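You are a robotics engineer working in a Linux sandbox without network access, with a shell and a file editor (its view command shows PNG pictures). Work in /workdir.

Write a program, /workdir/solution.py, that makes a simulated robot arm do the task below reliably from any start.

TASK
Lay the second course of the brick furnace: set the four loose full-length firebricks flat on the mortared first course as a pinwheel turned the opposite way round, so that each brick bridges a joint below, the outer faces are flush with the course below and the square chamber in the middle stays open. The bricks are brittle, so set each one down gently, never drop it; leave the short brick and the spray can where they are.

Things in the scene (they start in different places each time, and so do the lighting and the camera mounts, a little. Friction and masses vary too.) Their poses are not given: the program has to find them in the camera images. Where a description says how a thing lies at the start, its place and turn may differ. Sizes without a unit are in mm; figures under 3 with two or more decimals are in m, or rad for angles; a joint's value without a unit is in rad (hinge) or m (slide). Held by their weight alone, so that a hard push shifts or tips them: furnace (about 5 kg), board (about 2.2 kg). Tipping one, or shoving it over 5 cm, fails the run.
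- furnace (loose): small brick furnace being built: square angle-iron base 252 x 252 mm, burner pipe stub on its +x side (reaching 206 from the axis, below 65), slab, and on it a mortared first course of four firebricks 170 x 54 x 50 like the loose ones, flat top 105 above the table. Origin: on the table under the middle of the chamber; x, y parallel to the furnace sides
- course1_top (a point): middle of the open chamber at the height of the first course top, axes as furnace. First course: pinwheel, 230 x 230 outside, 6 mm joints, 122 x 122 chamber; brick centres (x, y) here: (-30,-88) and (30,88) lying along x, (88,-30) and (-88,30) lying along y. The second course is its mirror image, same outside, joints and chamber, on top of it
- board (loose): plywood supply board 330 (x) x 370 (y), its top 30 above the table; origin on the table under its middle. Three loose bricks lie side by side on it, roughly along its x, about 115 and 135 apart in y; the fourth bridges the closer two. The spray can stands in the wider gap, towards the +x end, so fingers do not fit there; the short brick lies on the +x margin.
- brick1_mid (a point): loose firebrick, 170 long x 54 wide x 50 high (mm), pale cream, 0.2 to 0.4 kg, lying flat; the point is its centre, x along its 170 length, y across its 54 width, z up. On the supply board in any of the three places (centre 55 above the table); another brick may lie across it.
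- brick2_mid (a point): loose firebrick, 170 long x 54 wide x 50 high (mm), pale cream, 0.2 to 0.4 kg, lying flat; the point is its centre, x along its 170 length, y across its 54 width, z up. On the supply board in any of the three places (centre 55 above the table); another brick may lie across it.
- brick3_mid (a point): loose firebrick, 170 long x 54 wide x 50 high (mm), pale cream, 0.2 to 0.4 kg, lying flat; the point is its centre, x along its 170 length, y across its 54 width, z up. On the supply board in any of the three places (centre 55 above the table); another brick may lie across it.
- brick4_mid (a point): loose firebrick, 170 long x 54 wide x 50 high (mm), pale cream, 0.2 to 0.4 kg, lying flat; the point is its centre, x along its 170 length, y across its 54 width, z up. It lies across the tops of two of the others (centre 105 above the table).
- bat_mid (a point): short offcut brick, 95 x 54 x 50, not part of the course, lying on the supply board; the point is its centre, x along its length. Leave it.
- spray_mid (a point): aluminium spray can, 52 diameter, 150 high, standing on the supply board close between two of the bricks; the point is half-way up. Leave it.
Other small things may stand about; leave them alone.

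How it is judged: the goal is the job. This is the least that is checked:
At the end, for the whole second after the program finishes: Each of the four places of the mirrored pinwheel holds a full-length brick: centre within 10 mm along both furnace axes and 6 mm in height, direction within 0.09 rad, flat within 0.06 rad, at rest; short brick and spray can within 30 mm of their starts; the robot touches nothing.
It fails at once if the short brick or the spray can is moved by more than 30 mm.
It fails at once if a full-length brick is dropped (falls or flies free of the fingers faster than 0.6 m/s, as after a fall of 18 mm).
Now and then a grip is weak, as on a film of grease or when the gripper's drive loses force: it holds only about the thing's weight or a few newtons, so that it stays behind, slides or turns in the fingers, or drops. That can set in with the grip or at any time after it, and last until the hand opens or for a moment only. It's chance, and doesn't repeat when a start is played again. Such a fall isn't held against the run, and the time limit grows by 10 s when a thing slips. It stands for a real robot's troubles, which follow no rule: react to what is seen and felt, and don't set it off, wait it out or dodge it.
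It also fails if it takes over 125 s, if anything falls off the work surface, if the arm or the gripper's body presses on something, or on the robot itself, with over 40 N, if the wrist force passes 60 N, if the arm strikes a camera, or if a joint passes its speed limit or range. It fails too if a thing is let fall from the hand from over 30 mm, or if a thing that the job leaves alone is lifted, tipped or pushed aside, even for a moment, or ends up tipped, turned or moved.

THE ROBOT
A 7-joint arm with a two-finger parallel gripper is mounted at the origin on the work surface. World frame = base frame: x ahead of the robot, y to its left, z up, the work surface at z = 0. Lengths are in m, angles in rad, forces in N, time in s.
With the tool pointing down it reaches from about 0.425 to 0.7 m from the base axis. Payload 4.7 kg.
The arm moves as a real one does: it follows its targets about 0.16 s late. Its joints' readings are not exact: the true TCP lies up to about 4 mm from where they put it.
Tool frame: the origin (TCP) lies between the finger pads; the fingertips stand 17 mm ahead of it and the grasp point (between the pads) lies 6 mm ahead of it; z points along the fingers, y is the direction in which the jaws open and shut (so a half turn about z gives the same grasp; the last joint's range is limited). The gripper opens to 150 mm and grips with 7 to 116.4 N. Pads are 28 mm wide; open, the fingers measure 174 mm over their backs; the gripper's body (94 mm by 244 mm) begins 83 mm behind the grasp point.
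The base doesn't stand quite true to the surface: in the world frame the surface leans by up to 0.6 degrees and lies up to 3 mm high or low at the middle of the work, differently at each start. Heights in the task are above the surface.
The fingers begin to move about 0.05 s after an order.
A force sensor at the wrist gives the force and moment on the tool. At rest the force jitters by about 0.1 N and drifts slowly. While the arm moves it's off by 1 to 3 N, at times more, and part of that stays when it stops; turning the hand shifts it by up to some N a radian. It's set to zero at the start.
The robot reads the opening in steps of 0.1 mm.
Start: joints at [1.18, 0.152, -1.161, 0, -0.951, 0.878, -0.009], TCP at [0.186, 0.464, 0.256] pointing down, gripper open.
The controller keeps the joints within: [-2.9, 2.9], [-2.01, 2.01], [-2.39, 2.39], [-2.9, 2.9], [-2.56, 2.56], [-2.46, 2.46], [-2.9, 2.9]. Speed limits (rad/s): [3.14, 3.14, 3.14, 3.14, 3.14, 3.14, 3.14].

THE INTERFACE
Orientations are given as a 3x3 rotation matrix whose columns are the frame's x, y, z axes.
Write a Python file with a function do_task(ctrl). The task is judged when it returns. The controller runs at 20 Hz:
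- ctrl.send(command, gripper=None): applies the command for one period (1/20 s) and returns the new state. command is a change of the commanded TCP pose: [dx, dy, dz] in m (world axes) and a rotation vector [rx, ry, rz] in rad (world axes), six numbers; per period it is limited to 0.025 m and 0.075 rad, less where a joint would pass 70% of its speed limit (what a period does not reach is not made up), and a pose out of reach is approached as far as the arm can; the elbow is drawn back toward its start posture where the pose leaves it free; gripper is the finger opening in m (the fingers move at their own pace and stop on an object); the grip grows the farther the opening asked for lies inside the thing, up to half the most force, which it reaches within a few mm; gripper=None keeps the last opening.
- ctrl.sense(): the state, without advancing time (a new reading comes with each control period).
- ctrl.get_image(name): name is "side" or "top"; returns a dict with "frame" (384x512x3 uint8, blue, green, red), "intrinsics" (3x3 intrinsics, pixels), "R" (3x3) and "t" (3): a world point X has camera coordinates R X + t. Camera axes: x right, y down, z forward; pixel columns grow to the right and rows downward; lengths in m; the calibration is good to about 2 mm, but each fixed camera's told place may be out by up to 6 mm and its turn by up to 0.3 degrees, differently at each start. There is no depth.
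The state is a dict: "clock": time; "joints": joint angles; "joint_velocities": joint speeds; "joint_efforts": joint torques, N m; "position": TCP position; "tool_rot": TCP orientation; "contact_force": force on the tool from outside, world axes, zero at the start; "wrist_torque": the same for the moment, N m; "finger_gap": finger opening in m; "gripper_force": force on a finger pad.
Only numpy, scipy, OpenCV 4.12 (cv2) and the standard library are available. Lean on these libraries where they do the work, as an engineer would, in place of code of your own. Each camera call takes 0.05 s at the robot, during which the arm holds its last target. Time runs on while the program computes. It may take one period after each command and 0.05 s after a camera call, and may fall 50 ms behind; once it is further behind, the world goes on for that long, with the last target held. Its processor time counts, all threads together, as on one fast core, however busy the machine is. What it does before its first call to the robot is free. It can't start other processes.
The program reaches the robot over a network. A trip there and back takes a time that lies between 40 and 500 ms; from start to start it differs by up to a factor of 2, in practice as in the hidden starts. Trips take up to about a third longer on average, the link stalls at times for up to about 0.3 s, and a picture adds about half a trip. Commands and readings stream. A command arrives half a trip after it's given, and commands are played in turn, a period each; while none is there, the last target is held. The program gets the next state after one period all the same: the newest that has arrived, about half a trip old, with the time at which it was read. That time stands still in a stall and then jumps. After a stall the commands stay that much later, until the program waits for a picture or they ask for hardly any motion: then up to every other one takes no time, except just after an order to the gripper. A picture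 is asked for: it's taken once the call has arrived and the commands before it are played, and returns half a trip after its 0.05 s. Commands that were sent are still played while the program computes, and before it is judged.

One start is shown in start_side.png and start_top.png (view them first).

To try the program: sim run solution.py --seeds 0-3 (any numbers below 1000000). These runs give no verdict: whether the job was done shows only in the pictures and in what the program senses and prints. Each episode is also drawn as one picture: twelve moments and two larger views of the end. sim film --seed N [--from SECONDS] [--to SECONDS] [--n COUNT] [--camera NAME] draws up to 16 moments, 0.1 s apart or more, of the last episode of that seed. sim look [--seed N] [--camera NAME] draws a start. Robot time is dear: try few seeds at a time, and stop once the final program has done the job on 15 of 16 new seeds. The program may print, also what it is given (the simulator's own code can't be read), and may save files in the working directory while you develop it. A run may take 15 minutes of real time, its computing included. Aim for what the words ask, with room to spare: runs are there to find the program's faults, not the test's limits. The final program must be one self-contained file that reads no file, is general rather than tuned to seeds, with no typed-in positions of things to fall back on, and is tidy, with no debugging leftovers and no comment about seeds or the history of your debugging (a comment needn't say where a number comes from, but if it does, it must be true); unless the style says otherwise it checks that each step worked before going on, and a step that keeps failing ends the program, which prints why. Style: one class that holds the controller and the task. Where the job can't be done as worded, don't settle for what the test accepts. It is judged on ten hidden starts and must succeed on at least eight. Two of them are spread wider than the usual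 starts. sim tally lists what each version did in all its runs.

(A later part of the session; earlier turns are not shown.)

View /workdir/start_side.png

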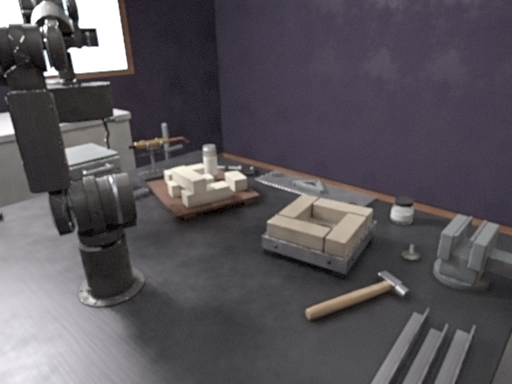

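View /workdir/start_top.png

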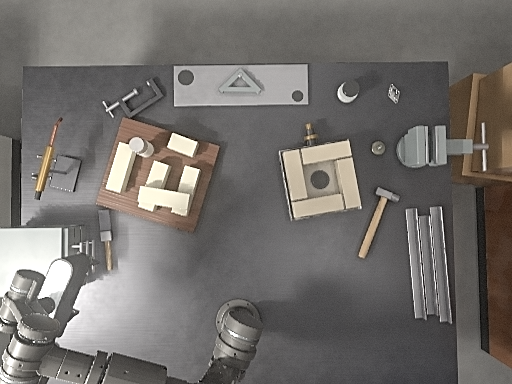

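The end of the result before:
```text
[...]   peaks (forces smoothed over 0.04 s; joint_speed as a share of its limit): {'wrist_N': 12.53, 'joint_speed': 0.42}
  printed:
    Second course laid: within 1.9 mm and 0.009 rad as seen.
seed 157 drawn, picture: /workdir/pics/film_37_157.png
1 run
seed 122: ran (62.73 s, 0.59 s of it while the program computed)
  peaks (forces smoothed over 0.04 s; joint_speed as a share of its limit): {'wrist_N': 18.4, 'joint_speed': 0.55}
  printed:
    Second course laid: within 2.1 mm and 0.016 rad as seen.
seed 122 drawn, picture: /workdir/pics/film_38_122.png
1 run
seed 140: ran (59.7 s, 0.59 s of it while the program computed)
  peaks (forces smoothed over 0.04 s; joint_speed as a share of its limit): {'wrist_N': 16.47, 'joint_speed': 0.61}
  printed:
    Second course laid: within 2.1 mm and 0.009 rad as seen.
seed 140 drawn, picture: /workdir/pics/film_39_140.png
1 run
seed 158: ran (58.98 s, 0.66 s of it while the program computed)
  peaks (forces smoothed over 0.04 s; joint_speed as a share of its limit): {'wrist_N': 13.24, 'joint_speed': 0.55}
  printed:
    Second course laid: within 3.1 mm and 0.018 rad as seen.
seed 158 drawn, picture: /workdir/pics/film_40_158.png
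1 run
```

```bash
cd /workdir; awk 'length>120{print FILENAME": "FNR": "$0}' solution.py; wc -l solution.py; cat solution.py | sed -n 1,520p
```

```bash
cd /workdir; sed -n '521,$p' solution.py
```

```text
solution.py: 680:         can = np.array([(*(self.can + CAN_RADIUS * axes(a)[0]), z) for a in rim for z in np.arange(CAN_TOP, 0.1, -0.02)])
1039 solution.py
"""Lay the second course of the brick furnace.

The top camera finds everything by fitting boxes to its picture. The offset between camera and robot is
learnt on the way, from where the fingers first touch a brick and from where laid bricks are then seen.
Bricks are gripped through their centre of mass, set down by touch and checked in a new picture. One that
slips is looked for and fetched again, and turned over if it has rolled onto its side.
"""
from collections import deque, namedtuple
from itertools import product

import cv2
import numpy as np
from scipy import ndimage
from scipy.optimize import differential_evolution, least_squares
from scipy.spatial.transform import Rotation

# The things (m, rad). Courses are (x, y, heading) of their bricks in the furnace's frame.
BRICK = np.array([0.170, 0.054, 0.050])
BAT = np.array([0.095, 0.054, 0.050])
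BOARD = np.array([0.330, 0.370, 0.030])
FURNACE_BASE = np.array([0.252, 0.252, 0.055])
BED = 0.105
CAN_RADIUS, CAN_TOP = 0.026, 0.180
FIRST_COURSE = [(-0.030, -0.088, 0), (0.088, -0.030, np.pi / 2), (0.030, 0.088, np.pi), (-0.088, 0.030, -np.pi / 2)]
SECOND_COURSE = [(0.030, -0.088, 0), (0.088, 0.030, np.pi / 2), (-0.030, 0.088, np.pi), (-0.088, -0.030, -np.pi / 2)]
SEARCH_AREA = np.array([[0.15, -0.65], [0.90, 0.65]])

# The robot. A hand pose is (x, y, z, yaw, lean): the grasp point, the heading of the tool's x axis and the
# tool's lean about the jaw axis.
PERIOD = 0.05
GRASP_AHEAD = 0.006
BODY = np.array([0.094, 0.244, 0.130])
BODY_BEHIND = 0.083
SHOULDER = np.array([0, 0, 0.241])
WRIST_BEHIND, WRIST_NEAREST, WRIST_REACH = 0.345, 0.27, 0.812
MAX_TWIST = 2.6
START_TCP = np.array([0.186, 0.464, 0.256])

# How the job is done.
GRIP_ABOVE_CENTRE, REGRIP_LEAN = 0.003, 1.1
CARRY_HEIGHT, TRAVEL_HEIGHT, TURNING_HEIGHT = 0.220, 0.225, 0.265
SPEED, LIFT_SPEED, TURN_RATE, CREEP_SPEED = 0.36, 0.16, 1.2, 0.006
WIDE_GAP, WORKING_GAP, FIRM_GAP, EMPTY_GAP, LIGHT_SQUEEZE = 0.096, 0.080, 0.040, 0.046, 0.00015
FIRM_FORCE, TOUCH_FORCE = 40, 4.0
NEAT, ACCEPTABLE = np.array([0.004, 0.004, 0.035]), np.array([0.007, 0.007, 0.06])
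TIME_LIMIT, SLIP_ALLOWANCE, MAX_SETBACKS = 125, 10, 6

Box = namedtuple("Box", "pos rot size")
View = namedtuple("View", "P eye tint grey pale redness wood")
Grasp = namedtuple("Grasp", "brick pose")
CORNERS = np.array([[x, y, z] for x in (-.5, .5) for y in (-.5, .5) for z in (-.5, .5)])
UP = np.array([0, 0, 1.0, 0, 0])


class Setback(Exception):
    """A step went wrong; the scene has to be looked at afresh."""


class GiveUp(Exception):
    """The job cannot be finished."""


# ---------------------------------------------------------------- geometry

def turn(yaw):
    c, s = np.cos(yaw), np.sin(yaw)
    return np.array([[c, -s, 0], [s, c, 0], [0, 0, 1.0]])


def axes(yaw):
    """Unit vectors along and across a heading."""
    return turn(yaw)[:2, :2].T


def heading(rot):
    return np.arctan2(rot[1, 0], rot[0, 0])


def azimuth(point):
    return np.arctan2(point[1], point[0])


def wrap(angle, period=2 * np.pi):
    return (angle + period / 2) % period - period / 2


def ramp(value, low, high):
    return np.clip((value - low) / (high - low), 0, 1)


def around(point, reach):
    return np.array([point[:2] - reach, point[:2] + reach])


def flat_box(x, y, yaw, top, size):
    return Box(np.array([x, y, top - size[2] / 2]), turn(yaw), size)


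def corners(box, margin=0.0):
    return (CORNERS * (box.size + 2 * margin)) @ box.rot.T + box.pos


def course(furnace, layout, top):
    x, y, yaw = furnace
    return [flat_box(*((u, v) @ axes(yaw) + (x, y)), yaw + a, top, BRICK) for u, v, a in layout]


def is_level(box):
    return box.rot[2, 2] > 0.999


def is_same(box, other):
    return np.linalg.norm(box.pos - other.pos) < 0.025


def distance_to(box, points):
    return np.linalg.norm(np.maximum(np.abs((points - box.pos) @ box.rot) - box.size / 2, 0), axis=-1)


def tool_rotation(pose):
    return turn(pose[3]) @ Rotation.from_rotvec([0, pose[4], 0]).as_matrix() @ np.diag([1.0, -1, -1])


def gripper_body(pose):
    rot = tool_rotation(pose)
    return Box(pose[:3] - rot[:, 2] * (BODY_BEHIND + BODY[2] / 2), rot, BODY)


def wrist(pose):
    return pose[:3] - tool_rotation(pose)[:, 2] * WRIST_BEHIND


def withdrawn(pose):
    """The hand pose drawn back along the fingers until they are clear of a brick."""
    return np.r_[pose[:3] - 0.085 * tool_rotation(pose)[:, 2], pose[3:]]


def overreach(pose):
    return np.linalg.norm(wrist(pose) - SHOULDER) - WRIST_REACH


def tcp_target(pose):
    """TCP position and rotation for a hand pose; where it is out of reach, the hand points outward."""
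    a = azimuth(pose)
    outward = np.array([np.sin(a), -np.cos(a), 0]) * max(overreach(pose), 0) / (0.9 * WRIST_BEHIND)
    rot = Rotation.from_rotvec(outward).as_matrix() @ tool_rotation(pose)
    return pose[:3] - GRASP_AHEAD * rot[:, 2], rot


def twist(pose):
    """Roughly the last joint's angle: zero when the tool's x axis points at the base."""
    return azimuth(wrist(pose)) - np.pi - pose[3]


def is_reachable(pose):
    """Whether a pose keeps inside the arm's reach and the last joint's range."""
    return np.hypot(*wrist(pose)[:2]) > WRIST_NEAREST and overreach(pose) < 0 and abs(twist(pose)) < MAX_TWIST


def half_turns(pose):
    """The equivalent hand poses that are within the last joint's range."""
    poses = [np.r_[pose[:3], pose[3] + k * np.pi, pose[4] * (-1) ** k] for k in range(-4, 5)]
    return [p for p in poses if abs(twist(p)) < MAX_TWIST]


def smooth_path(waypoints, speeds, blend=0.45):
    """One hand pose per period through the waypoints, with rounded corners, start and stop."""
    waypoints = np.array(waypoints)
    legs = np.diff(waypoints, axis=0)
    turning = np.hypot(legs[:, 3], 1.6 * legs[:, 4]) / TURN_RATE
    durations = np.maximum(np.linalg.norm(legs[:, :3], axis=1) / speeds, turning)
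    times = np.r_[0, np.cumsum(durations + 1e-6)]
    window = np.hanning(int(blend / PERIOD) + 2)[1:-1]
    ticks = np.arange(2 - len(window), times[-1] / PERIOD + len(window)) * PERIOD
    return np.column_stack([np.convolve(np.interp(ticks, times, w), window / window.sum(), "valid")
                            for w in waypoints.T])


# ---------------------------------------------------------------- vision

def make_view(image, tint=None):
    """Calibration and colour layers of a picture: pale is any firebrick, wood is the board.

    The tint of the light is taken from the mostly grey scene unless it is given.
    """
    frame = image["frame"].astype(np.float32)
    blue, green, red = cv2.split(cv2.GaussianBlur(frame, (0, 0), 0.7))
    level = (blue + green + red) / 3 + 10
    yellowness, redness = (green - blue) / level, (red - green) / level
    tint = tint or (np.median(yellowness[::4, ::4]), np.median(redness[::4, ::4]))
    yellowness, redness = yellowness - tint[0], redness - tint[1]
    brown = ramp(redness - yellowness, 0.005, 0.03)
    return View(P=image["intrinsics"] @ np.column_stack([image["R"], image["t"]]),
                eye=-image["R"].T @ image["t"], tint=tint,
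                grey=cv2.GaussianBlur(cv2.cvtColor(frame, cv2.COLOR_BGR2GRAY), (0, 0), 0.6),
                pale=ramp(yellowness, 0.025, 0.05) * ramp(level, 110, 150) * (1 - brown),
                redness=redness, wood=ramp(redness, 0.025, 0.05) * brown)


def project(view, points):
    uvw = points @ view.P[:, :3].T + view.P[:, 3]
    return uvw[..., :2] / uvw[..., 2:]


def sample(view, layer, points):
    pixels = project(view, points).reshape(-1, 2).T[::-1]
    return ndimage.map_coordinates(layer, pixels, order=1, mode="nearest").reshape(points.shape[:-1])


def silhouette(view, boxes, margin):
    mask = np.zeros_like(view.grey)
    for box in boxes:
        outline = np.round(project(view, corners(box, margin)) * 16).astype(np.int32)
        cv2.fillConvexPoly(mask, cv2.convexHull(outline), 1, shift=4)
    return mask


def hidden(view, points, boxes):
    """Which points have one of the boxes between them and the camera."""
    blocked = np.zeros(len(points), bool)
    for box in boxes:
        origin = (view.eye - box.pos) @ box.rot
        ray = (points - view.eye) @ box.rot + 1e-12
        a, b = (-box.size / 2 - origin) / ray, (box.size / 2 - origin) / ray
        enter, leave = np.minimum(a, b).max(axis=1), np.maximum(a, b).min(axis=1)
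        blocked |= (enter < leave) & (enter < 0.997)
    return blocked


def rectangle_template(size, rim=0.015):
    def weights(u, v):
        outside = np.maximum(np.abs(u) - size[0] / 2, np.abs(v) - size[1] / 2)
        return 1.0 * (outside < 0) - ((outside > 0) & (outside < rim))
    return np.hypot(*size[:2]) / 2 + 1.5 * rim, weights


def ring_template():
    def weights(u, v):
        d = np.maximum(np.abs(u), np.abs(v))
        return 1.0 * ((d > 0.061) & (d < 0.115)) - 3.0 * (d < 0.03) - ((d > 0.115) & (d < 0.14))
    return 0.2, weights


def match(view, layer, height, template, yaws, area=SEARCH_AREA, cell=0.005, count=1):
    """The best few (score, x, y, yaw) of a template laid on the plane z = height."""
    reach, weights = template
    k = int(reach / cell) + 1
    xs, ys = (np.arange(low - k * cell, high + k * cell, cell) for low, high in area.T)
    grid = np.stack(np.meshgrid(xs, ys, [height], indexing="ij"), axis=-1)[:, :, 0]
    plan = sample(view, layer, grid).astype(np.float32)
    offsets = np.moveaxis(np.mgrid[-k:k + 1, -k:k + 1] * cell, 0, -1)
    scores = []
    for yaw in yaws:
        w = weights(*(offsets @ axis for axis in axes(yaw)))
        w = np.where(w > 0, w / w[w > 0].sum(), -0.35 * w / w[w < 0].sum())
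        scores.append(cv2.matchTemplate(plan, w.astype(np.float32), cv2.TM_CCORR))
    scores, found, near = np.array(scores), [], int(0.05 / cell)
    for _ in range(count):
        a, i, j = np.unravel_index(scores.argmax(), scores.shape)
        found.append((scores[a, i, j], xs[i + k], ys[j + k], yaws[a]))
        alike = np.abs(wrap(yaws - yaws[a], np.pi)) < 0.7
        scores[alike, max(i - near, 0):i + near + 1, max(j - near, 0):j + near + 1] = -1
    return found


def visible_edges(view, box, others):
    """Points on the rim of a box's top, the points at the foot of the faces in view, and outward normals."""
    points, normals = [], []
    for axis, count in ((0, 10), (1, 14)):
        span = box.size[1 - axis] / 2 - 0.006
        for normal in np.eye(3)[axis], -np.eye(3)[axis]:
            along = np.outer(np.linspace(-span, span, count), np.eye(3)[1 - axis])
            points.append(along + (normal + (0, 0, 1)) * box.size / 2)
            normals.append(np.tile(normal, (count, 1)))
    top, normals = np.vstack(points) @ box.rot.T + box.pos, np.vstack(normals) @ box.rot.T
    facing = ((view.eye - top) * normals).sum(axis=1) > 0
    foot = top - np.outer(facing, box.rot[:, 2] * box.size[2])
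    foot = np.where(hidden(view, foot, others)[:, None], top, foot)
    return np.array([top, foot, normals])[:, ~hidden(view, top, others)]


def fit_outline(view, boxes, others, reach, swing):
    """The shift (dx, dy, dyaw) of a group of boxes that puts most contrast on their outlines, and that contrast."""
    centre = np.mean([b.pos for b in boxes], axis=0)
    parts = [visible_edges(view, box, [b for b in [*boxes, *others] if b is not box]) for box in boxes]
    top, foot, normals = np.concatenate(parts, axis=1)
    if len(top) < 8:
        return np.zeros(3), 0.0
    edges = np.array([top, foot]) - centre
    x, y, z = np.moveaxis(np.array([edges - 0.0025 * normals, edges + 0.0025 * normals]), -1, 0)
    shift, step = np.zeros(3), np.array([0.0025, 0.0025, 0.03])
    counts = np.ceil(np.array([reach, reach, swing]) / step)
    for _ in range(4):
        grid = np.stack(np.meshgrid(*[np.arange(-n, n + 1) for n in counts]), axis=-1).reshape(-1, 3)
        trials = shift + grid * step
        dx, dy, dyaw = trials.T[:, :, None, None, None]
        c, s = np.cos(dyaw), np.sin(dyaw)
        probes = np.stack(np.broadcast_arrays(c * x - s * y + dx, s * x + c * y + dy, z), axis=-1) + centre
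        level = sample(view, view.grey, probes)
        rise = np.maximum((level[:, 0] - level[:, 1]).max(axis=1), 0)
        contrast = (np.sqrt(rise + 10) - np.sqrt(10)).mean(axis=1)
        shift, step, counts = trials[contrast.argmax()], step / 2.5, (2, 2, 2)
    return shift, contrast.max()


def refine(view, box, others=(), reach=0.010, swing=0.09):
    (dx, dy, dyaw), contrast = fit_outline(view, [box], others, reach, swing)
    return Box(box.pos + (dx, dy, 0), turn(dyaw) @ box.rot, box.size), contrast


def top_mean(view, layer, box, others=()):
    """Mean of a layer over the visible part of a box's top."""
    u, v = np.meshgrid(np.linspace(-.45, .45, 16), np.linspace(-.33, .33, 5))
    points = (np.column_stack([u.ravel(), v.ravel(), np.full(u.size, .5)]) * box.size) @ box.rot.T + box.pos
    points = points[~hidden(view, points, others)]
    return sample(view, layer, points).mean() if len(points) else 0.0


def pale_on(view, board):
    return view.pale * silhouette(view, [board._replace(size=BOARD + (0, 0, 0.1))], 0.02)


def match_row(view, board):
    """Rough poses of the three bricks that lie side by side along the board."""
    yaws = heading(board.rot) + np.radians(np.arange(-40, 41, 5))
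    return match(view, pale_on(view, board), BOARD[2] + BRICK[2], rectangle_template(BRICK), yaws,
                 around(board.pos, 0.22), 0.004, count=3)


def find_board(view):
    """The board. It is nearly square, so the bricks on it tell which side is which."""
    layer, template = np.minimum(view.wood + view.pale, 1), rectangle_template(BOARD + 0.008, 0.025)
    score, *pose = match(view, layer, BOARD[2], template, np.radians(np.arange(-90, 90, 4)), cell=0.008)[0]
    if score < 0.6:
        raise Setback("the supply board is not to be seen")
    boards = []
    for yaw in pose[2], wrap(pose[2] + np.pi / 2, np.pi):
        _, *fit = match(view, layer, BOARD[2], template, yaw + np.radians(np.arange(-6, 7)),
                        around(np.array(pose), 0.04))[0]
        boards.append(flat_box(*fit, BOARD[2], BOARD))
    return max(boards, key=lambda board: sum(fit[0] for fit in match_row(view, board)))


def find_furnace(view, board):
    pale = view.pale * (1 - silhouette(view, [board], 0.02))
    score, *pose = match(view, pale, BED, ring_template(), np.radians(np.arange(-45, 45, 5)))[0]
    shift, contrast = fit_outline(view, course(pose, FIRST_COURSE, BED), [], 0.012, 0.09)
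    if score < 0.5 or contrast < 3:
        raise Setback("the furnace is not to be seen")
    return pose + shift


def find_supply(view, board):
    """The four loose bricks, the bridging one first, and the short brick."""
    area, level = around(board.pos, 0.22), BOARD[2] + BRICK[2]
    pale, yaws = pale_on(view, board), heading(board.rot) + np.radians(np.arange(60, 121, 5))
    _, *pose = match(view, pale, level + BRICK[2], rectangle_template(BRICK), yaws, area, 0.004)[0]
    fits = [refine(view, flat_box(*pose, level + BRICK[2], BRICK), reach=0.025, swing=0.33)]
    for _, *pose in match_row(view, board):
        fits.append(refine(view, flat_box(*pose, level, BRICK), [fits[0][0]], reach=0.014, swing=0.15))
    bricks = [box for box, _ in fits]
    pale = pale * (1 - silhouette(view, bricks, 0.004))
    _, *pose = match(view, pale, level, rectangle_template(BAT), np.radians(np.arange(0, 180, 10)), area)[0]
    fits.append(refine(view, flat_box(*pose, level, BAT), bricks))
    if min(contrast for _, contrast in fits) < 3:
        raise Setback("not all loose bricks are to be seen")
    return bricks, fits[-1][0]


def find_can(view, board, boxes):
    """The can's axis: a grey column on the board, with a round top."""
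    metal = (1 - view.wood) * ramp(view.grey, 70, 110) * silhouette(view, [board], 0)
    metal *= 1 - silhouette(view, boxes, 0.003) * (0.5 + 0.5 * view.pale)
    u, v = np.meshgrid(np.arange(-0.125, 0.126, 0.0025), np.arange(-0.12, 0.121, 0.0025))
    spots = np.column_stack([u.ravel(), v.ravel(), np.zeros(u.size)]) @ board.rot.T + (*board.pos[:2], 0)
    angles = np.linspace(0, 2 * np.pi, 24, endpoint=False)
    circle = np.column_stack([np.cos(angles), np.sin(angles), 0 * angles])
    column = np.vstack([circle[::3] * 0.018 + (0, 0, z) for z in (0.04, 0.11, CAN_TOP)])
    rating = sample(view, metal, spots[:, None] + column).mean(axis=1)
    if rating.max() < 0.35:
        raise Setback("the spray can is not to be seen")
    spots = spots[rating > 0.8 * rating.max()]
    inner, outer = (sample(view, view.grey, spots[:, None] + circle * radius + (0, 0, CAN_TOP))
                    for radius in (CAN_RADIUS - 0.004, CAN_RADIUS + 0.002))
    return spots[np.sqrt(np.abs(inner - outer)).mean(axis=1).argmax(), :2]


def brick_edges():
    """Points on a brick's twelve edges, each with the normals of the two faces that meet there."""
    rows = []
    for axis, count in enumerate((12, 4, 4)):
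        along, first, second = np.roll(np.eye(3), -axis, axis=0)
        rows += [((share * along + (a * first + b * second) / 2) * BRICK, a * first, b * second)
                 for share in (np.arange(count) + 0.5) / count - 0.5 for a in (-1, 1) for b in (-1, 1)]
    return np.array(rows).transpose(1, 0, 2)


def fit_fallen(view, layer, supports, x, y, yaw):
    """The pose near (x, y, yaw), level or leaning, in which a brick rests on the supports and fits the picture."""
    cell, low = 0.002, np.array([x, y]) - 0.16
    ground = np.zeros((160, 160), np.float32)
    for box in sorted(supports, key=lambda b: b.pos[2] + b.size[2] / 2):
        outline = np.round((corners(box, -0.003)[:, :2] - low) / cell).astype(np.int32)
        cv2.fillConvexPoly(ground, cv2.convexHull(outline), box.pos[2] + box.size[2] / 2)
    underside = np.array([(u, v, -.5) for u in np.linspace(-.5, .5, 22) for v in np.linspace(-.5, .5, 5)]) * BRICK
    edges = brick_edges()

    def rest(poses):
        """Centres and rotations for rows of (x, y, yaw, pitch, roll), each lowered until it touches."""
        rots = Rotation.from_euler("ZYX", poses[:, 2:]).as_matrix()
        points = underside @ rots.transpose(0, 2, 1)
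        cells = ((points[..., :2] + poses[:, None, :2] - low) / cell + 0.5).astype(int)
        heights = (ground[cells[..., 1], cells[..., 0]] - points[..., 2]).max(axis=1)
        return np.column_stack([poses[:, :2], heights]), rots

    def cost(columns):
        centres, rots = rest(columns.T)
        rocked = [rest(columns.T + (0, 0, 0, *tilt))[0][:, 2] for tilt in ((.06, 0), (-.06, 0), (0, .15), (0, -.15))]
        wobble = np.maximum(centres[:, 2] - np.min(rocked, axis=0) - 0.0005, 0)
        points, first, second = edges[:, None] @ rots.transpose(0, 2, 1)
        points = points + centres[:, None]
        sight = view.eye - points
        facing = [(sight * normal).sum(axis=-1) > 0 for normal in (first, second)]
        outline, crease = facing[0] ^ facing[1], facing[0] & facing[1]
        outward = np.cross(np.cross(first, second), sight)
        outward *= (np.sign((outward * (first + second)).sum(axis=-1)) / np.linalg.norm(outward, axis=-1))[..., None]
        step, change = (sample(view, values, points - reach * outward) - sample(view, values, points + reach * outward)
                        for values, reach in ((view.grey, 0.0025), (layer, 0.005)))
        contrast = np.sqrt(np.where(outline, np.maximum(step, 0), np.abs(step)) + 10) - np.sqrt(10)
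        fit = ((contrast + 4 * change) * outline + 0.3 * contrast * crease).sum(axis=1) / outline.sum(axis=1)
        return 1000 * wobble + 10 * centres[:, 2] - fit

    bounds = [(x - 0.04, x + 0.04), (y - 0.04, y + 0.04), (yaw - 0.3, yaw + 0.3), (-0.8, 0.8), (-0.7, 0.7)]
    level, leaning = (differential_evolution(cost, limits, strategy="rand1bin", maxiter=rounds, popsize=16, tol=0,
                                             mutation=(0.3, 0.7), recombination=0.9, seed=0, polish=False,
                                             vectorized=True, updating="deferred")
                      for limits, rounds in ((bounds[:3] + [(0, 0)] * 2, 35), (bounds, 70)))
    best = leaning if leaning.fun < level.fun - 0.7 and np.any(np.abs(leaning.x[3:]) > (0.06, 0.15)) else level
    (centre,), (rot,) = rest(best.x[None])
    return Box(centre, rot, BRICK), -best.fun


def find_stray(view, cream, bricks, fixtures):
    """A fallen brick anywhere on the bench, given the bricks that are accounted for; None if there is none."""
    known = silhouette(view, bricks, 0.003)
    layer = cream * (1 - 0.7 * known)
    _, *pose = match(view, layer, 0.09, rectangle_template(BRICK), np.radians(np.arange(0, 180, 7.5)))[0]
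    box, fit = fit_fallen(view, layer, bricks + fixtures, *pose)
    if is_level(box):
        box, _ = refine(view, box, bricks + fixtures, 0.005, 0.03)
    return box if fit > 3 and top_mean(view, cream * (1 - known), box) > 0.15 else None


def offset_basis(point):
    """The camera-to-robot offset is affine over the bench: this matrix times six terms of unit prior spread."""
    return np.kron(np.eye(2), [0.006, 0.008 * (point[0] - 0.5), 0.008 * point[1]])


# ---------------------------------------------------------------- the task

class CourseLayer:
    def __init__(self, ctrl):
        self.ctrl = ctrl
        self.state = ctrl.sense()
        self.deadline = self.state["clock"] + TIME_LIMIT
        self.forces = deque([self.state["contact_force"]], maxlen=3)
        self.opening = self.state["finger_gap"]
        self.pose = np.r_[START_TCP - (0, 0, GRASP_AHEAD), heading(self.state["tool_rot"]), 0]
        self.target = tcp_target(self.pose)
        self.view = self.board = self.furnace = self.bat = self.can = self.tan_limit = None
        self.loose = []               # bricks still to be laid
        self.laid = {}                # slot number -> brick in it
        self.unchecked = {}           # slot number, until seen -> (grasp, hand pose at release) if fit to learn from
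        self.equations = []           # (coefficients, value) on the terms of the camera-to-robot offset
        self.offset_terms = np.zeros(6)
        self.bed_levels = []          # how much higher than nominal the furnace was felt to be
        self.origin = None            # while a brick is in the hand: the hand pose at which it was gripped
        self.setbacks = 0

    # ---- moving

    def grasp_point(self):
        return self.state["position"] + GRASP_AHEAD * self.state["tool_rot"][:, 2]

    def measured_pose(self):
        yaw = self.pose[3] + wrap(heading(self.state["tool_rot"]) - self.pose[3])
        return np.r_[self.grasp_point(), yaw, self.pose[4]]

    def force(self):
        """The force on the tool, without single-reading spikes."""
        return np.median(self.forces, axis=0)

    def time_left(self):
        return self.deadline - self.state["clock"]

    def need_time(self, seconds):
        if self.time_left() < seconds:
            raise GiveUp("time has run out")

    def step(self, pose=None):
        """Command one period toward a new hand pose, within the controller's limits, or gently toward the last."""
        most_shift, most_spin = (0.004, 0.012) if pose is None else (0.024, 0.072)
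        if pose is not None:
            self.pose = np.array(pose)
        (position, rot), (old_position, old_rot) = tcp_target(self.pose), self.target
        shift, spin = position - old_position, Rotation.from_matrix(rot @ old_rot.T).as_rotvec()
        shift *= most_shift / max(np.linalg.norm(shift), most_shift)
        spin *= most_spin / max(np.linalg.norm(spin), most_spin)
        self.target = old_position + shift, Rotation.from_rotvec(spin).as_matrix() @ old_rot
        self.state = self.ctrl.send(np.r_[shift, spin], self.opening)
        self.forces.append(self.state["contact_force"])

    def glide(self, waypoints, speeds, watch=None, blend=0.45):
        for pose in smooth_path([self.pose, *waypoints], speeds, blend):
            self.step(pose)
            if watch:
                watch()

    def settle(self, tolerance=0.002, watch=None):
        """Wait until the arm is at its target, making up any motion that the controller has dropped."""
```

```text
        position, rot = tcp_target(self.pose)
        for _ in range(3):
            since, place = self.state["clock"], self.state["position"]
            while self.state["clock"] - since < 0.9:
                miss = np.linalg.norm(self.state["position"] - position)
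                skew = Rotation.from_matrix(self.state["tool_rot"] @ rot.T).magnitude()
                if miss < tolerance and skew < 0.01 + 2 * tolerance:
                    return
                if np.linalg.norm(self.state["position"] - place) > 0.002:
                    since, place = self.state["clock"], self.state["position"]
                self.step()
                if watch:
                    watch()
            self.target = self.state["position"].copy(), self.state["tool_rot"].copy()
        raise Setback("the arm does not reach its target")

    def wait_for(self, condition, timeout):
        start = self.state["clock"]
        while not condition():
            if self.state["clock"] - start > timeout:
                return False
            self.step()
        return True

    def travel(self, goal):
        """Move the empty hand to a pose at travel height, on an arc round the base."""
        start = np.r_[self.pose[:2], max(self.pose[2], TRAVEL_HEIGHT), self.pose[3:]]
        share = np.linspace(0, 1, 7)[:, None]
        arc = start + share * (goal - start)
        radius = np.hypot(*start[:2]) + share * (np.hypot(*goal[:2]) - np.hypot(*start[:2]))
        angle = azimuth(start) + share * (azimuth(goal) - azimuth(start))
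        arc[:, :2] = radius * np.hstack([np.cos(angle), np.sin(angle)])
        self.glide(arc, np.r_[LIFT_SPEED, np.full(6, SPEED)])

    # ---- camera and robot

    def to_robot(self, point):
        return point[:2] + offset_basis(point) @ self.offset_terms

    def learn(self, coefficients, value):
        """Add one measurement of the camera-to-robot offset and solve for it again."""
        self.equations.append((coefficients, value))
        a, b = (np.array(column) / 0.001 for column in zip(*self.equations))

        def residuals(terms):
            misfit = a @ terms - b
            return np.r_[misfit / (1 + (misfit / 2) ** 2) ** 0.25, terms]
        self.offset_terms = least_squares(residuals, self.offset_terms).x

    def learn_from_laid(self, seen, grasp, release):
        """A brick lies centred between the jaws, and as far along them as it was when picked up."""
        (along, across), (picked_along, _) = axes(release[3]), axes(grasp.pose[3])
        miss = release[:2] - seen.pos[:2]
        self.learn(across @ offset_basis(seen.pos), across @ miss)
        self.learn(along @ offset_basis(seen.pos) - picked_along @ offset_basis(grasp.brick.pos),
                   along @ miss - picked_along @ (grasp.pose[:2] - grasp.brick.pos[:2]))

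    # ---- looking

    def look(self):
        self.view = make_view(self.ctrl.get_image("top"), self.view and self.view.tint)
        self.state = self.ctrl.sense()

    def cream(self):
        """The layer of loose-brick colour, as against the first course's tan."""
        return self.view.pale * ramp(self.view.redness, self.tan_limit + 0.008, self.tan_limit - 0.008)

    def slots(self):
        return course(self.furnace, SECOND_COURSE, BED + BRICK[2])

    def fixtures(self):
        return [self.board, flat_box(*self.furnace, FURNACE_BASE[2], FURNACE_BASE),
                *course(self.furnace, FIRST_COURSE, BED)]

    def bricks(self):
        return [*self.loose, *self.laid.values(), self.bat]

    def in_view(self, boxes, pose):
        """Whether the arm at a pose leaves the boxes open to the top camera."""
        arm = Box(np.r_[pose[:2] / 2, pose[2] + 0.40], turn(azimuth(pose)),
                  np.array([np.hypot(*pose[:2]) + 0.12, 0.19, 0.2]))
        points = np.vstack([corners(box, 0.006) for box in boxes])
        return not hidden(self.view, points, [arm, gripper_body(pose)]).any()

    def survey(self):
        self.look()
        self.board = find_board(self.view)
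        self.furnace = find_furnace(self.view, self.board)
        self.loose, self.bat = find_supply(self.view, self.board)
        self.can = find_can(self.view, self.board, self.bricks())
        groups = self.loose, course(self.furnace, FIRST_COURSE, BED)
        self.tan_limit = np.mean([[top_mean(self.view, self.view.redness, b) for b in group] for group in groups])

    def find_again(self, brick, reach):
        """A known brick in the latest picture, or None if it is no longer there."""
        others = [b for b in self.bricks() if b is not brick]
        seen, contrast = refine(self.view, brick, others + self.fixtures(), reach)
        pale, redness = (top_mean(self.view, layer, seen, others) for layer in (self.view.pale, self.view.redness))
        is_tan = self.on_furnace(seen.pos) and redness > self.tan_limit + 0.003
        return seen if contrast > 3.5 and pale > 0.6 and not is_tan else None

    def update_scene(self):
        """Take a picture and update every brick that the arm leaves in view; returns whether all were found."""
        self.look()
        count = len(self.bricks())
        for number, brick in list(self.laid.items()):
            if self.in_view([brick], self.pose):
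                seen = self.laid[number] = self.find_again(brick, 0.018 if number in self.unchecked else 0.010)
                laying = self.unchecked.pop(number, None)
                if seen is None:
                    del self.laid[number]
                elif laying:
                    self.learn_from_laid(seen, *laying)
        found = [self.find_again(b, 0.007) if is_level(b) and self.in_view([b], self.pose) else b for b in self.loose]
        self.loose = [b for b in found if b is not None]
        return len(self.bricks()) == count

    def inspect_course(self, pose):
        """Check the laid bricks from a hand pose, swung aside as far as it takes to uncover them."""
        swing = 0.04 * np.sign(self.board.pos[1] - self.furnace[1])
        while not self.in_view(list(self.laid.values()), pose) and abs(azimuth(pose)) < azimuth(START_TCP):
            pose = np.r_[turn(swing) @ pose[:3], pose[3] + swing, pose[4]]
        self.travel(pose)
        self.settle(0.02)
        if not self.update_scene():
            raise Setback("a brick is not where it was left")

    def misfit(self, number):
        """How a laid brick lies in its slot: along, across and turned."""
        slot, brick = self.slots()[number], self.laid[number]
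        shift = (brick.pos - slot.pos) @ slot.rot
        return np.abs(np.r_[shift[:2], wrap(heading(brick.rot) - heading(slot.rot), np.pi)])

    def recover(self):
        """Free the hand, swing the arm clear of the bench and account for all four bricks."""
        if self.origin is not None:
            self.put_back()
        self.opening = WORKING_GAP
        spot = START_TCP * (1, np.copysign(1, self.pose[1]), 1)
        self.travel(min(half_turns(np.r_[spot, azimuth(spot), 0]), key=lambda p: abs(p[3] - self.pose[3])))
        self.settle(0.02)
        self.loose = [b for b in self.loose if is_level(b)]
        self.update_scene()
        while len(self.loose) + len(self.laid) < 4:
            stray = find_stray(self.view, self.cream(), self.bricks(), self.fixtures())
            if stray is None:
                raise Setback("a brick cannot be found")
            self.loose.append(stray)

    # ---- planning

    def clearance(self, pose, brick, opening):
        """The least room round the open fingers and the gripper's body, less the room wanted."""
        rot, others = tool_rotation(pose), [b for b in self.bricks() if b is not brick] + self.fixtures()
        finger = np.array([(x, side * (opening / 2 + y), z) for x in (-0.014, 0, 0.014) for side in (-1, 1)
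                           for y in (0, 0.012) for z in (0.011, -0.015, -0.04, -0.07)]) @ rot.T + pose[:3]
        body = gripper_body(pose)
        face = np.array([(x, y, 0.5) for x in (-.5, 0, .5) for y in np.linspace(-.5, .5, 9)]) * BODY @ rot.T + body.pos
        rim = np.linspace(0, 2 * np.pi, 16, endpoint=False)
        can = np.array([(*(self.can + CAN_RADIUS * axes(a)[0]), z) for a in rim for z in np.arange(CAN_TOP, 0.1, -0.02)])
        return min(distance_to(body, can).min() - 0.014,
                   np.linalg.norm(finger[:, :2] - self.can, axis=1).min() - CAN_RADIUS - 0.010,
                   min(distance_to(b, finger).min() for b in others) - 0.004,
                   min(distance_to(b, face).min() for b in others) - 0.008)

    def plan_grasp(self, brick, opening):
        """A hand pose on a brick: through its centre and upright, or as near to that as there is room for."""
        yaw, slope = heading(brick.rot), -np.arcsin(brick.rot[2, 0])
        options = [(shift, lean) for shift in np.arange(-0.05, 0.051, 0.005) for lean in np.arange(-0.35, 0.36, 0.05)]
        best = -np.inf, None
        for shift, lean in sorted(options, key=lambda o: abs(o[0]) / 0.02 + abs(o[1]) / 0.35):
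            pose = np.r_[brick.pos + brick.rot @ (shift, 0, GRIP_ABOVE_CENTRE), yaw, slope + lean]
            room = self.clearance(pose, brick, opening)
            if room >= 0:
                return pose, room
            if room > best[0]:
                best = room, pose
        return best[1], best[0]

    @staticmethod
    def placed_pose(brick, pose, goal):
        """The hand pose that holds a brick at a goal box, given the pose that holds it where it lies."""
        held = (pose[:3] - brick.pos) @ brick.rot
        yaw = pose[3] - heading(brick.rot)
        lean = pose[4] + np.cos(yaw) * np.arcsin(brick.rot[2, 0])
        return np.r_[goal.pos + goal.rot @ (held[0], 0, held[2]), heading(goal.rot) + yaw, lean]

    def plan_move(self, brick, pose, numbers):
        """The best (slot number, grasp pose, goal box) for a brick: little turning, far slots first, in reach."""
        plans = []
        for number in numbers:
            slot = self.slots()[number]
            for grip in half_turns(pose):
                for goal in slot, slot._replace(rot=slot.rot @ turn(np.pi)):
                    end = self.placed_pose(brick, grip, goal)
                    end[3] = grip[3] + wrap(end[3] - grip[3])
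                    cost = 0.3 * abs(grip[3] - self.pose[3]) + abs(end[3] - grip[3])
                    cost += 100 * (abs(twist(end)) > MAX_TWIST)
                    cost += 60 * max(overreach(end + 0.05 * UP), 0) - 5 * np.linalg.norm(slot.pos - self.board.pos)
                    plans.append((cost, number, grip, goal))
        return min(plans, key=lambda plan: plan[0])[1:]

    def plan_turn_over(self, brick, yaw, number):
        """Hand poses on a brick: lying on its side, stood on the furnace, gripped anew, and laid.

        The hand holds the standing brick from either side of the line to the base, well away from the wrist's
        singularity on that line. Returns None if there is no room.
        """
        slot = self.slots()[number]
        spot = np.r_[slot.pos[:2] - 0.012 * slot.rot[:2, 0], BED + BRICK[0] / 2]
        inward = azimuth(spot) - np.pi
        plans = []
        for lean, side in product((-0.6, 0.6, -0.45, 0.45), (-1, 1)):
            first, second = inward + side * np.pi / 4 * (1 if lean < 0 else -3), inward - side * np.pi / 4
            last = second + wrap(heading(slot.rot) - second, np.pi)
            plan = [np.r_[brick.pos + (0, 0, GRIP_ABOVE_CENTRE), yaw, lean],
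                    np.r_[spot, first, lean - np.copysign(np.pi / 2, lean)],
                    np.r_[spot + turn(second)[:, 0] * GRIP_ABOVE_CENTRE, second, REGRIP_LEAN],
                    np.r_[slot.pos + (0, 0, GRIP_ABOVE_CENTRE), last, REGRIP_LEAN - np.pi / 2]]
            if all(is_reachable(p) and self.clearance(p, brick, WORKING_GAP) > -0.002 for p in plan):
                plans.append((abs(first - yaw) + abs(last - second) - 10 * abs(lean), plan))
        return min(plans, key=lambda entry: entry[0])[1] if plans else None

    def choose_brick(self, opening):
        """The next loose brick that the hand has room for, and its grasp.

        One that has fallen on the furnace must go first. Otherwise the highest goes first, and those by the can
        go last, when the camera's offset is well known.
        """
        bricks = [b for b in self.loose if self.on_furnace(b.pos)] or self.loose
        options = []
        for brick in sorted(bricks, key=lambda b: (-round(b.pos[2], 2), -distance_to(b, np.r_[self.can, 0.06]))):
            pose, room = self.plan_grasp(brick, opening)
            if room >= 0:
                return brick, pose
            options.append((room, brick, pose))
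        room, brick, pose = max(options, key=lambda option: option[0])
        if room < -0.0035:
            raise Setback("there is no room for the fingers at any loose brick")
        return brick, pose

    # ---- handling

    def on_furnace(self, point):
        return np.abs(axes(self.furnace[2]) @ (point[:2] - self.furnace[:2])).max() < 0.14

    def level_at(self, point):
        return np.median(self.bed_levels) if self.bed_levels and self.on_furnace(point) else 0.0

    def robot_pose(self, pose):
        return np.r_[self.to_robot(pose), pose[2] + self.level_at(pose), pose[3:]]

    def check_held(self):
        if self.state["finger_gap"] < EMPTY_GAP:
            self.origin = None
            self.deadline += SLIP_ALLOWANCE
            raise Setback("the brick slipped out of the fingers")

    def close_hand(self):
        """Close slowly, then grip firmly. Returns a point on the brick's middle plane as it was first felt."""
        history = [self.state]

        def closed():
            history.append(self.state)
            self.opening = max(self.opening - 0.0025, FIRM_GAP)
            return self.state["gripper_force"] > FIRM_FORCE or self.state["finger_gap"] < EMPTY_GAP
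        self.wait_for(closed, 2.5)
        self.opening, width = FIRM_GAP, self.state["finger_gap"]
        if not EMPTY_GAP < width < BRICK[1] + 0.003:
            raise Setback(f"the fingers closed to {1000 * width:.0f} mm, which is not a brick's width")
        # The gap at the first touch tells how far off centre the brick lay, the moment tells to which side.
        first = next((i for i, s in enumerate(history) if i > 0 and s["gripper_force"] > 0.05), len(history) - 1)
        pushing = [s for s in history[first:] if s["finger_gap"] > width + 0.001]
        touch, aside = history[first], 0.0
        if pushing:
            before, during = (np.mean([s["wrist_torque"] @ touch["tool_rot"][:, 0] for s in states])
                              for states in (history[:first][-5:], pushing))
            gap = (history[first - 1]["finger_gap"] + touch["finger_gap"]) / 2
            aside = np.sign(during - before) * (gap - width) / 2
        return (touch["position"] + touch["tool_rot"] @ (0, -aside, GRASP_AHEAD))[:2]

    def grip(self):
        """Close the hand, and try again if the grip is weak. Returns where the brick was first felt."""
        felt = self.close_hand()
        for _ in range(2):
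            if self.state["gripper_force"] < FIRM_FORCE:
                print("The grip is weak; gripping again.")
                self.open_hand()
                self.close_hand()
        self.origin = self.measured_pose()
        return felt

    def approach(self, waypoints, speeds):
        """Bring the open hand up to a brick, minding the wrist force."""
        reference = self.force()

        def watch():
            if np.linalg.norm(self.force() - reference) > 12:
                raise Setback("the hand touched something on its way to a brick")
        self.glide(waypoints, speeds, watch, blend=0.6)
        self.settle(0.002, watch)

    def pick(self, brick, pose):
        """Go down on a brick from above and grip it."""
        goal = self.robot_pose(pose)
        self.travel(np.r_[goal[:2], TRAVEL_HEIGHT, goal[3:]])
        self.settle(0.008)
        self.approach([goal + 0.05 * UP, goal], np.array([LIFT_SPEED, LIFT_SPEED if is_level(brick) else 0.03]))
        felt, across = self.grip(), axes(pose[3])[1]
        if is_level(brick):
            self.learn(across @ offset_basis(brick.pos), across @ (felt - brick.pos[:2]))
        self.loose = [b for b in self.loose if not is_same(b, brick)]
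        self.laid = {number: b for number, b in self.laid.items() if not is_same(b, brick)}
        # The grip has refined the offset, so the hand's place on the brick is worked out afresh.
        return np.r_[pose[:3] + (self.origin - self.robot_pose(pose))[:3], pose[3:]]

    def open_hand(self):
        """Let go; returns the hand's pose at the last moment that it was closed."""
        self.opening, self.origin = WORKING_GAP, None
        start, width, release = self.state["clock"], self.state["finger_gap"], self.measured_pose()
        while self.state["finger_gap"] < BRICK[1] + 0.006:
            if self.state["finger_gap"] < width + 0.001:
                release = self.measured_pose()
            if self.state["clock"] - start > 3:
                raise GiveUp("the fingers do not open")
            self.step()
        return release

    def carry(self, goal):
        """Lift the brick and take it over to a pose, passing on the near side of the can."""
        along, across = axes(heading(self.board.rot))
        away = self.pose[:2] - self.can
        veer = 0.012 * np.sign(away @ across) * across * (np.linalg.norm(away) < 0.15)
        start = np.r_[self.pose[:2] + veer, goal[2], self.pose[3], goal[4]]
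        path = [self.pose + 0.008 * UP, np.r_[start[:2], min(self.pose[2] + 0.06, goal[2]), self.pose[3:]], start]
        if (start[:2] - self.can) @ across * ((goal[:2] - self.can) @ across) < 0:
            via = self.can - 0.13 * along
            if (start[:2] - via) @ along > 0:
                path.append(np.r_[start[:2] - 0.7 * ((start[:2] - via) @ along) * along, start[2:]])
            share = abs((start[:2] - via) @ across) / abs((start[:2] - goal[:2]) @ across)
            between = start + share * (goal - start)
            if (between[:2] - via) @ along > 0:
                path.append(np.r_[via, between[2:]])
        speeds = np.r_[0.03, LIFT_SPEED, LIFT_SPEED, np.full(len(path) - 2, SPEED)]
        floor = self.pose[2]

        def watch():
            self.check_held()
            if self.state["gripper_force"] < FIRM_FORCE and self.pose[2] < floor + 0.09:
                raise Setback("the grip weakened on lifting")
        self.glide([*path, goal], speeds, watch, blend=0.55)
        self.settle(0.004, self.check_held)

    def set_down(self, goal, margin, depth, pace=1.0):
        """Lower the brick to `margin` above the goal, creep on until it is felt to rest, and let go.

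        At `depth` below the goal the brick must be down, even if a weak grip has hidden the touch.
        Returns the hand's pose as the fingers left the brick.
        """
        reference, width = self.force(), self.state["finger_gap"]

        def watch():
            self.check_held()
            if (self.force() - reference)[2] > 10 and self.grasp_point()[2] > goal[2] + 0.04:
                raise Setback("the brick met something on its way down")
            # Under a light grip, a brick that has slid or turned in the fingers is pushed back without much force.
            if self.pose[2] < goal[2] + 0.012 and self.state["gripper_force"] > FIRM_FORCE:
                self.opening = width - LIGHT_SQUEEZE
        path, speeds = [goal + margin * UP], [0.03]
        if self.pose[2] > goal[2] + 0.02:
            path, speeds = [goal + (margin + 0.008) * UP, *path], [0.07, *speeds]
        if self.pose[2] > goal[2] + 0.05:
            path, speeds = [np.r_[self.pose[:2], goal[2] + 0.04, goal[3:]], *path], [0.12, *speeds]
        self.glide(path, pace * np.array(speeds), watch)

        def touching():
            return (self.force() - reference)[2] > TOUCH_FORCE and self.grasp_point()[2] < self.pose[2] + 0.012
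        while not touching() and self.pose[2] > goal[2] - depth:
            self.step(self.pose - CREEP_SPEED * PERIOD * UP)
        self.wait_for(lambda: touching() or self.grasp_point()[2] < self.pose[2] + 0.001, 1.2)
        rest = self.grasp_point()[2]
        if rest > goal[2] + margin + 0.015:
            raise Setback("the brick came to rest too high")
        # Ease off what the creep has overshot, but let a brick that touched early be pushed home.
        self.glide([np.r_[self.pose[:2], min(rest, goal[2] + margin), self.pose[3:]]], 0.05, blend=0.15)
        for _ in range(4):
            self.step()
        self.wait_for(lambda: self.grasp_point()[2] < self.pose[2] + 0.003, 0.6)
        return self.open_hand()

    def put_back(self):
        """Return the brick in the hand to where it was picked up."""
        apart = np.abs(self.pose - self.origin)
        if apart[:2].max() > 0.02 or apart[3:].max() > 0.1:
            self.glide([np.r_[p[:2], TURNING_HEIGHT, p[3:]] for p in (self.pose, self.origin)],
                       LIFT_SPEED, self.check_held)
        if apart[2] > 0.025:
            self.settle(0.006, self.check_held)
        self.set_down(self.origin, 0, 0.001, pace=0.7)
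        self.glide([withdrawn(self.pose)], LIFT_SPEED)

    def turn_over(self, plan):
        """Stand a brick that lies on its side on end, and take it by its other faces. Returns the pose to lay it."""
        lying, standing, regrip, end = (self.robot_pose(pose) for pose in plan)
        self.open_hand()
        self.approach([lying], 0.05)
        self.grip()
        self.carry(np.r_[standing[:2], TURNING_HEIGHT, standing[3], lying[4]])
        self.glide([np.r_[self.pose[:4], standing[4]]], SPEED, self.check_held)
        self.settle(0.004, self.check_held)
        release = self.set_down(standing, 0.008, 0.016)
        regrip[:3] += release[:3] - standing[:3]
        self.opening = WIDE_GAP
        leave, enter = withdrawn(self.pose), withdrawn(regrip)
        upright = [np.r_[pose[:2], BED + BRICK[0] + 0.035, pose[3], 0] for pose in (leave, enter)]
        self.glide([leave, *upright, enter], LIFT_SPEED)
        self.settle(0.006)
        self.approach([regrip], 0.08)
        self.grip()
        self.glide([regrip + 0.008 * UP, np.r_[regrip[:2], TURNING_HEIGHT, regrip[3:]],
                    np.r_[regrip[:2], TURNING_HEIGHT, regrip[3], end[4]]], np.array([0.03, LIFT_SPEED, SPEED]),
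                   self.check_held)
        return end

    def lay(self, brick, pose, number, goal):
        """Move a brick into a slot."""
        in_slot = self.laid.get(number) is brick
        held = self.pick(brick, pose)
        grasp = Grasp(brick, self.origin)
        end = self.robot_pose(self.placed_pose(brick, held, goal))
        end[3] = pose[3] + wrap(end[3] - pose[3])
        on_side = self.state["finger_gap"] < BRICK[1:].mean()
        plan = self.plan_turn_over(brick, pose[3], number) if on_side and is_level(brick) else None
        sure = is_level(brick) and not on_side
        # Coming in a little outward and ahead opens the joints to both neighbours.
        aside = self.slots()[number].rot[:2, :2] @ (1, -1) * (0.005 if sure else 0.011)
        if plan:
            print("A brick lies on its side; turning it over.")
            end, on_side = self.turn_over(plan), False
            self.glide([np.r_[end[:2] + aside, CARRY_HEIGHT, end[3:]]], LIFT_SPEED, self.check_held)
            self.settle(0.004, self.check_held)
        elif in_slot:
            self.glide([self.pose + 0.007 * UP, end + 0.007 * UP], 0.03, self.check_held)
            self.settle(0.002, self.check_held)
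        else:
            self.carry(np.r_[end[:2] + aside, CARRY_HEIGHT + self.level_at(end), end[3:]])
        if not sure:
            release = self.set_down(end, 0.008, 0.016, pace=0.5)
        elif not self.bed_levels:
            release = self.set_down(end, 0.005, 0.014)
        else:
            release = self.set_down(end, 0.0015, 0.010)
        self.glide([np.r_[self.pose[:2], TRAVEL_HEIGHT, self.pose[3:]]], LIFT_SPEED)
        if on_side:
            raise Setback("a brick on its side had to be moved to where it can be turned over")
        if sure and not self.on_furnace(brick.pos):
            self.bed_levels.append(np.clip(release[2] - end[2] + self.level_at(end), -0.008, 0.008))
        self.laid[number] = goal
        self.unchecked[number] = (grasp, release) if sure else None

    # ---- the job

    def slot_to_mend(self):
        """The worst laid brick that wants setting again, as far as time allows; None if there is none."""
        spare = self.time_left() - 19 * len(self.loose)
        limit = NEAT if spare > 22 else ACCEPTABLE
        ratios = {n: (self.misfit(n) / limit).max() for n in self.laid if n not in self.unchecked}
        return max(ratios, key=ratios.get) if ratios and max(ratios.values()) > 1 else None

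    def advance(self):
        """Lay or mend one brick; returns False once the course is complete and checked."""
        opening = WIDE_GAP if len(self.equations) < 4 else WORKING_GAP
        if self.loose:
            if self.unchecked and not self.update_scene():
                raise Setback("a loose brick is not where it was")
            brick, pose = self.choose_brick(opening)
            number, pose, goal = self.plan_move(brick, pose, [n for n in range(4) if n not in self.laid])
            self.opening = opening
        else:
            pose = self.pose
        if self.unchecked:
            self.need_time(4)
            self.inspect_course(np.r_[self.to_robot(pose), TRAVEL_HEIGHT, pose[3:]])
        faulty = None if any(self.on_furnace(b.pos) for b in self.loose) else self.slot_to_mend()
        if faulty is not None:
            brick, self.opening = self.laid[faulty], WORKING_GAP
            number, pose, goal = self.plan_move(brick, self.plan_grasp(brick, self.opening)[0], [faulty])
        elif not self.loose:
            return False
        self.need_time(12)
        self.lay(brick, pose, number, goal)
        return True

    def run(self):
        surveyed, upset = False, False
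        while True:
            try:
                if not surveyed:
                    self.survey()
                    surveyed = True
                elif upset:
                    self.recover()
                upset = False
                if not self.advance():
                    worst = np.max([self.misfit(n) for n in self.laid], axis=0)
                    print(f"Second course laid: within {1000 * worst[:2].max():.1f} mm and {worst[2]:.3f} rad as seen.")
                    return
            except Setback as setback:
                print(f"Setback at {self.state['clock']:.1f} s: {setback}.")
                upset, self.setbacks = True, self.setbacks + 1
                if self.setbacks > MAX_SETBACKS:
                    raise GiveUp(f"too many setbacks, the last being that {setback}")


def do_task(ctrl):
    try:
        CourseLayer(ctrl).run()
    except GiveUp as reason:
        print(f"Stopped: {reason}.")
```

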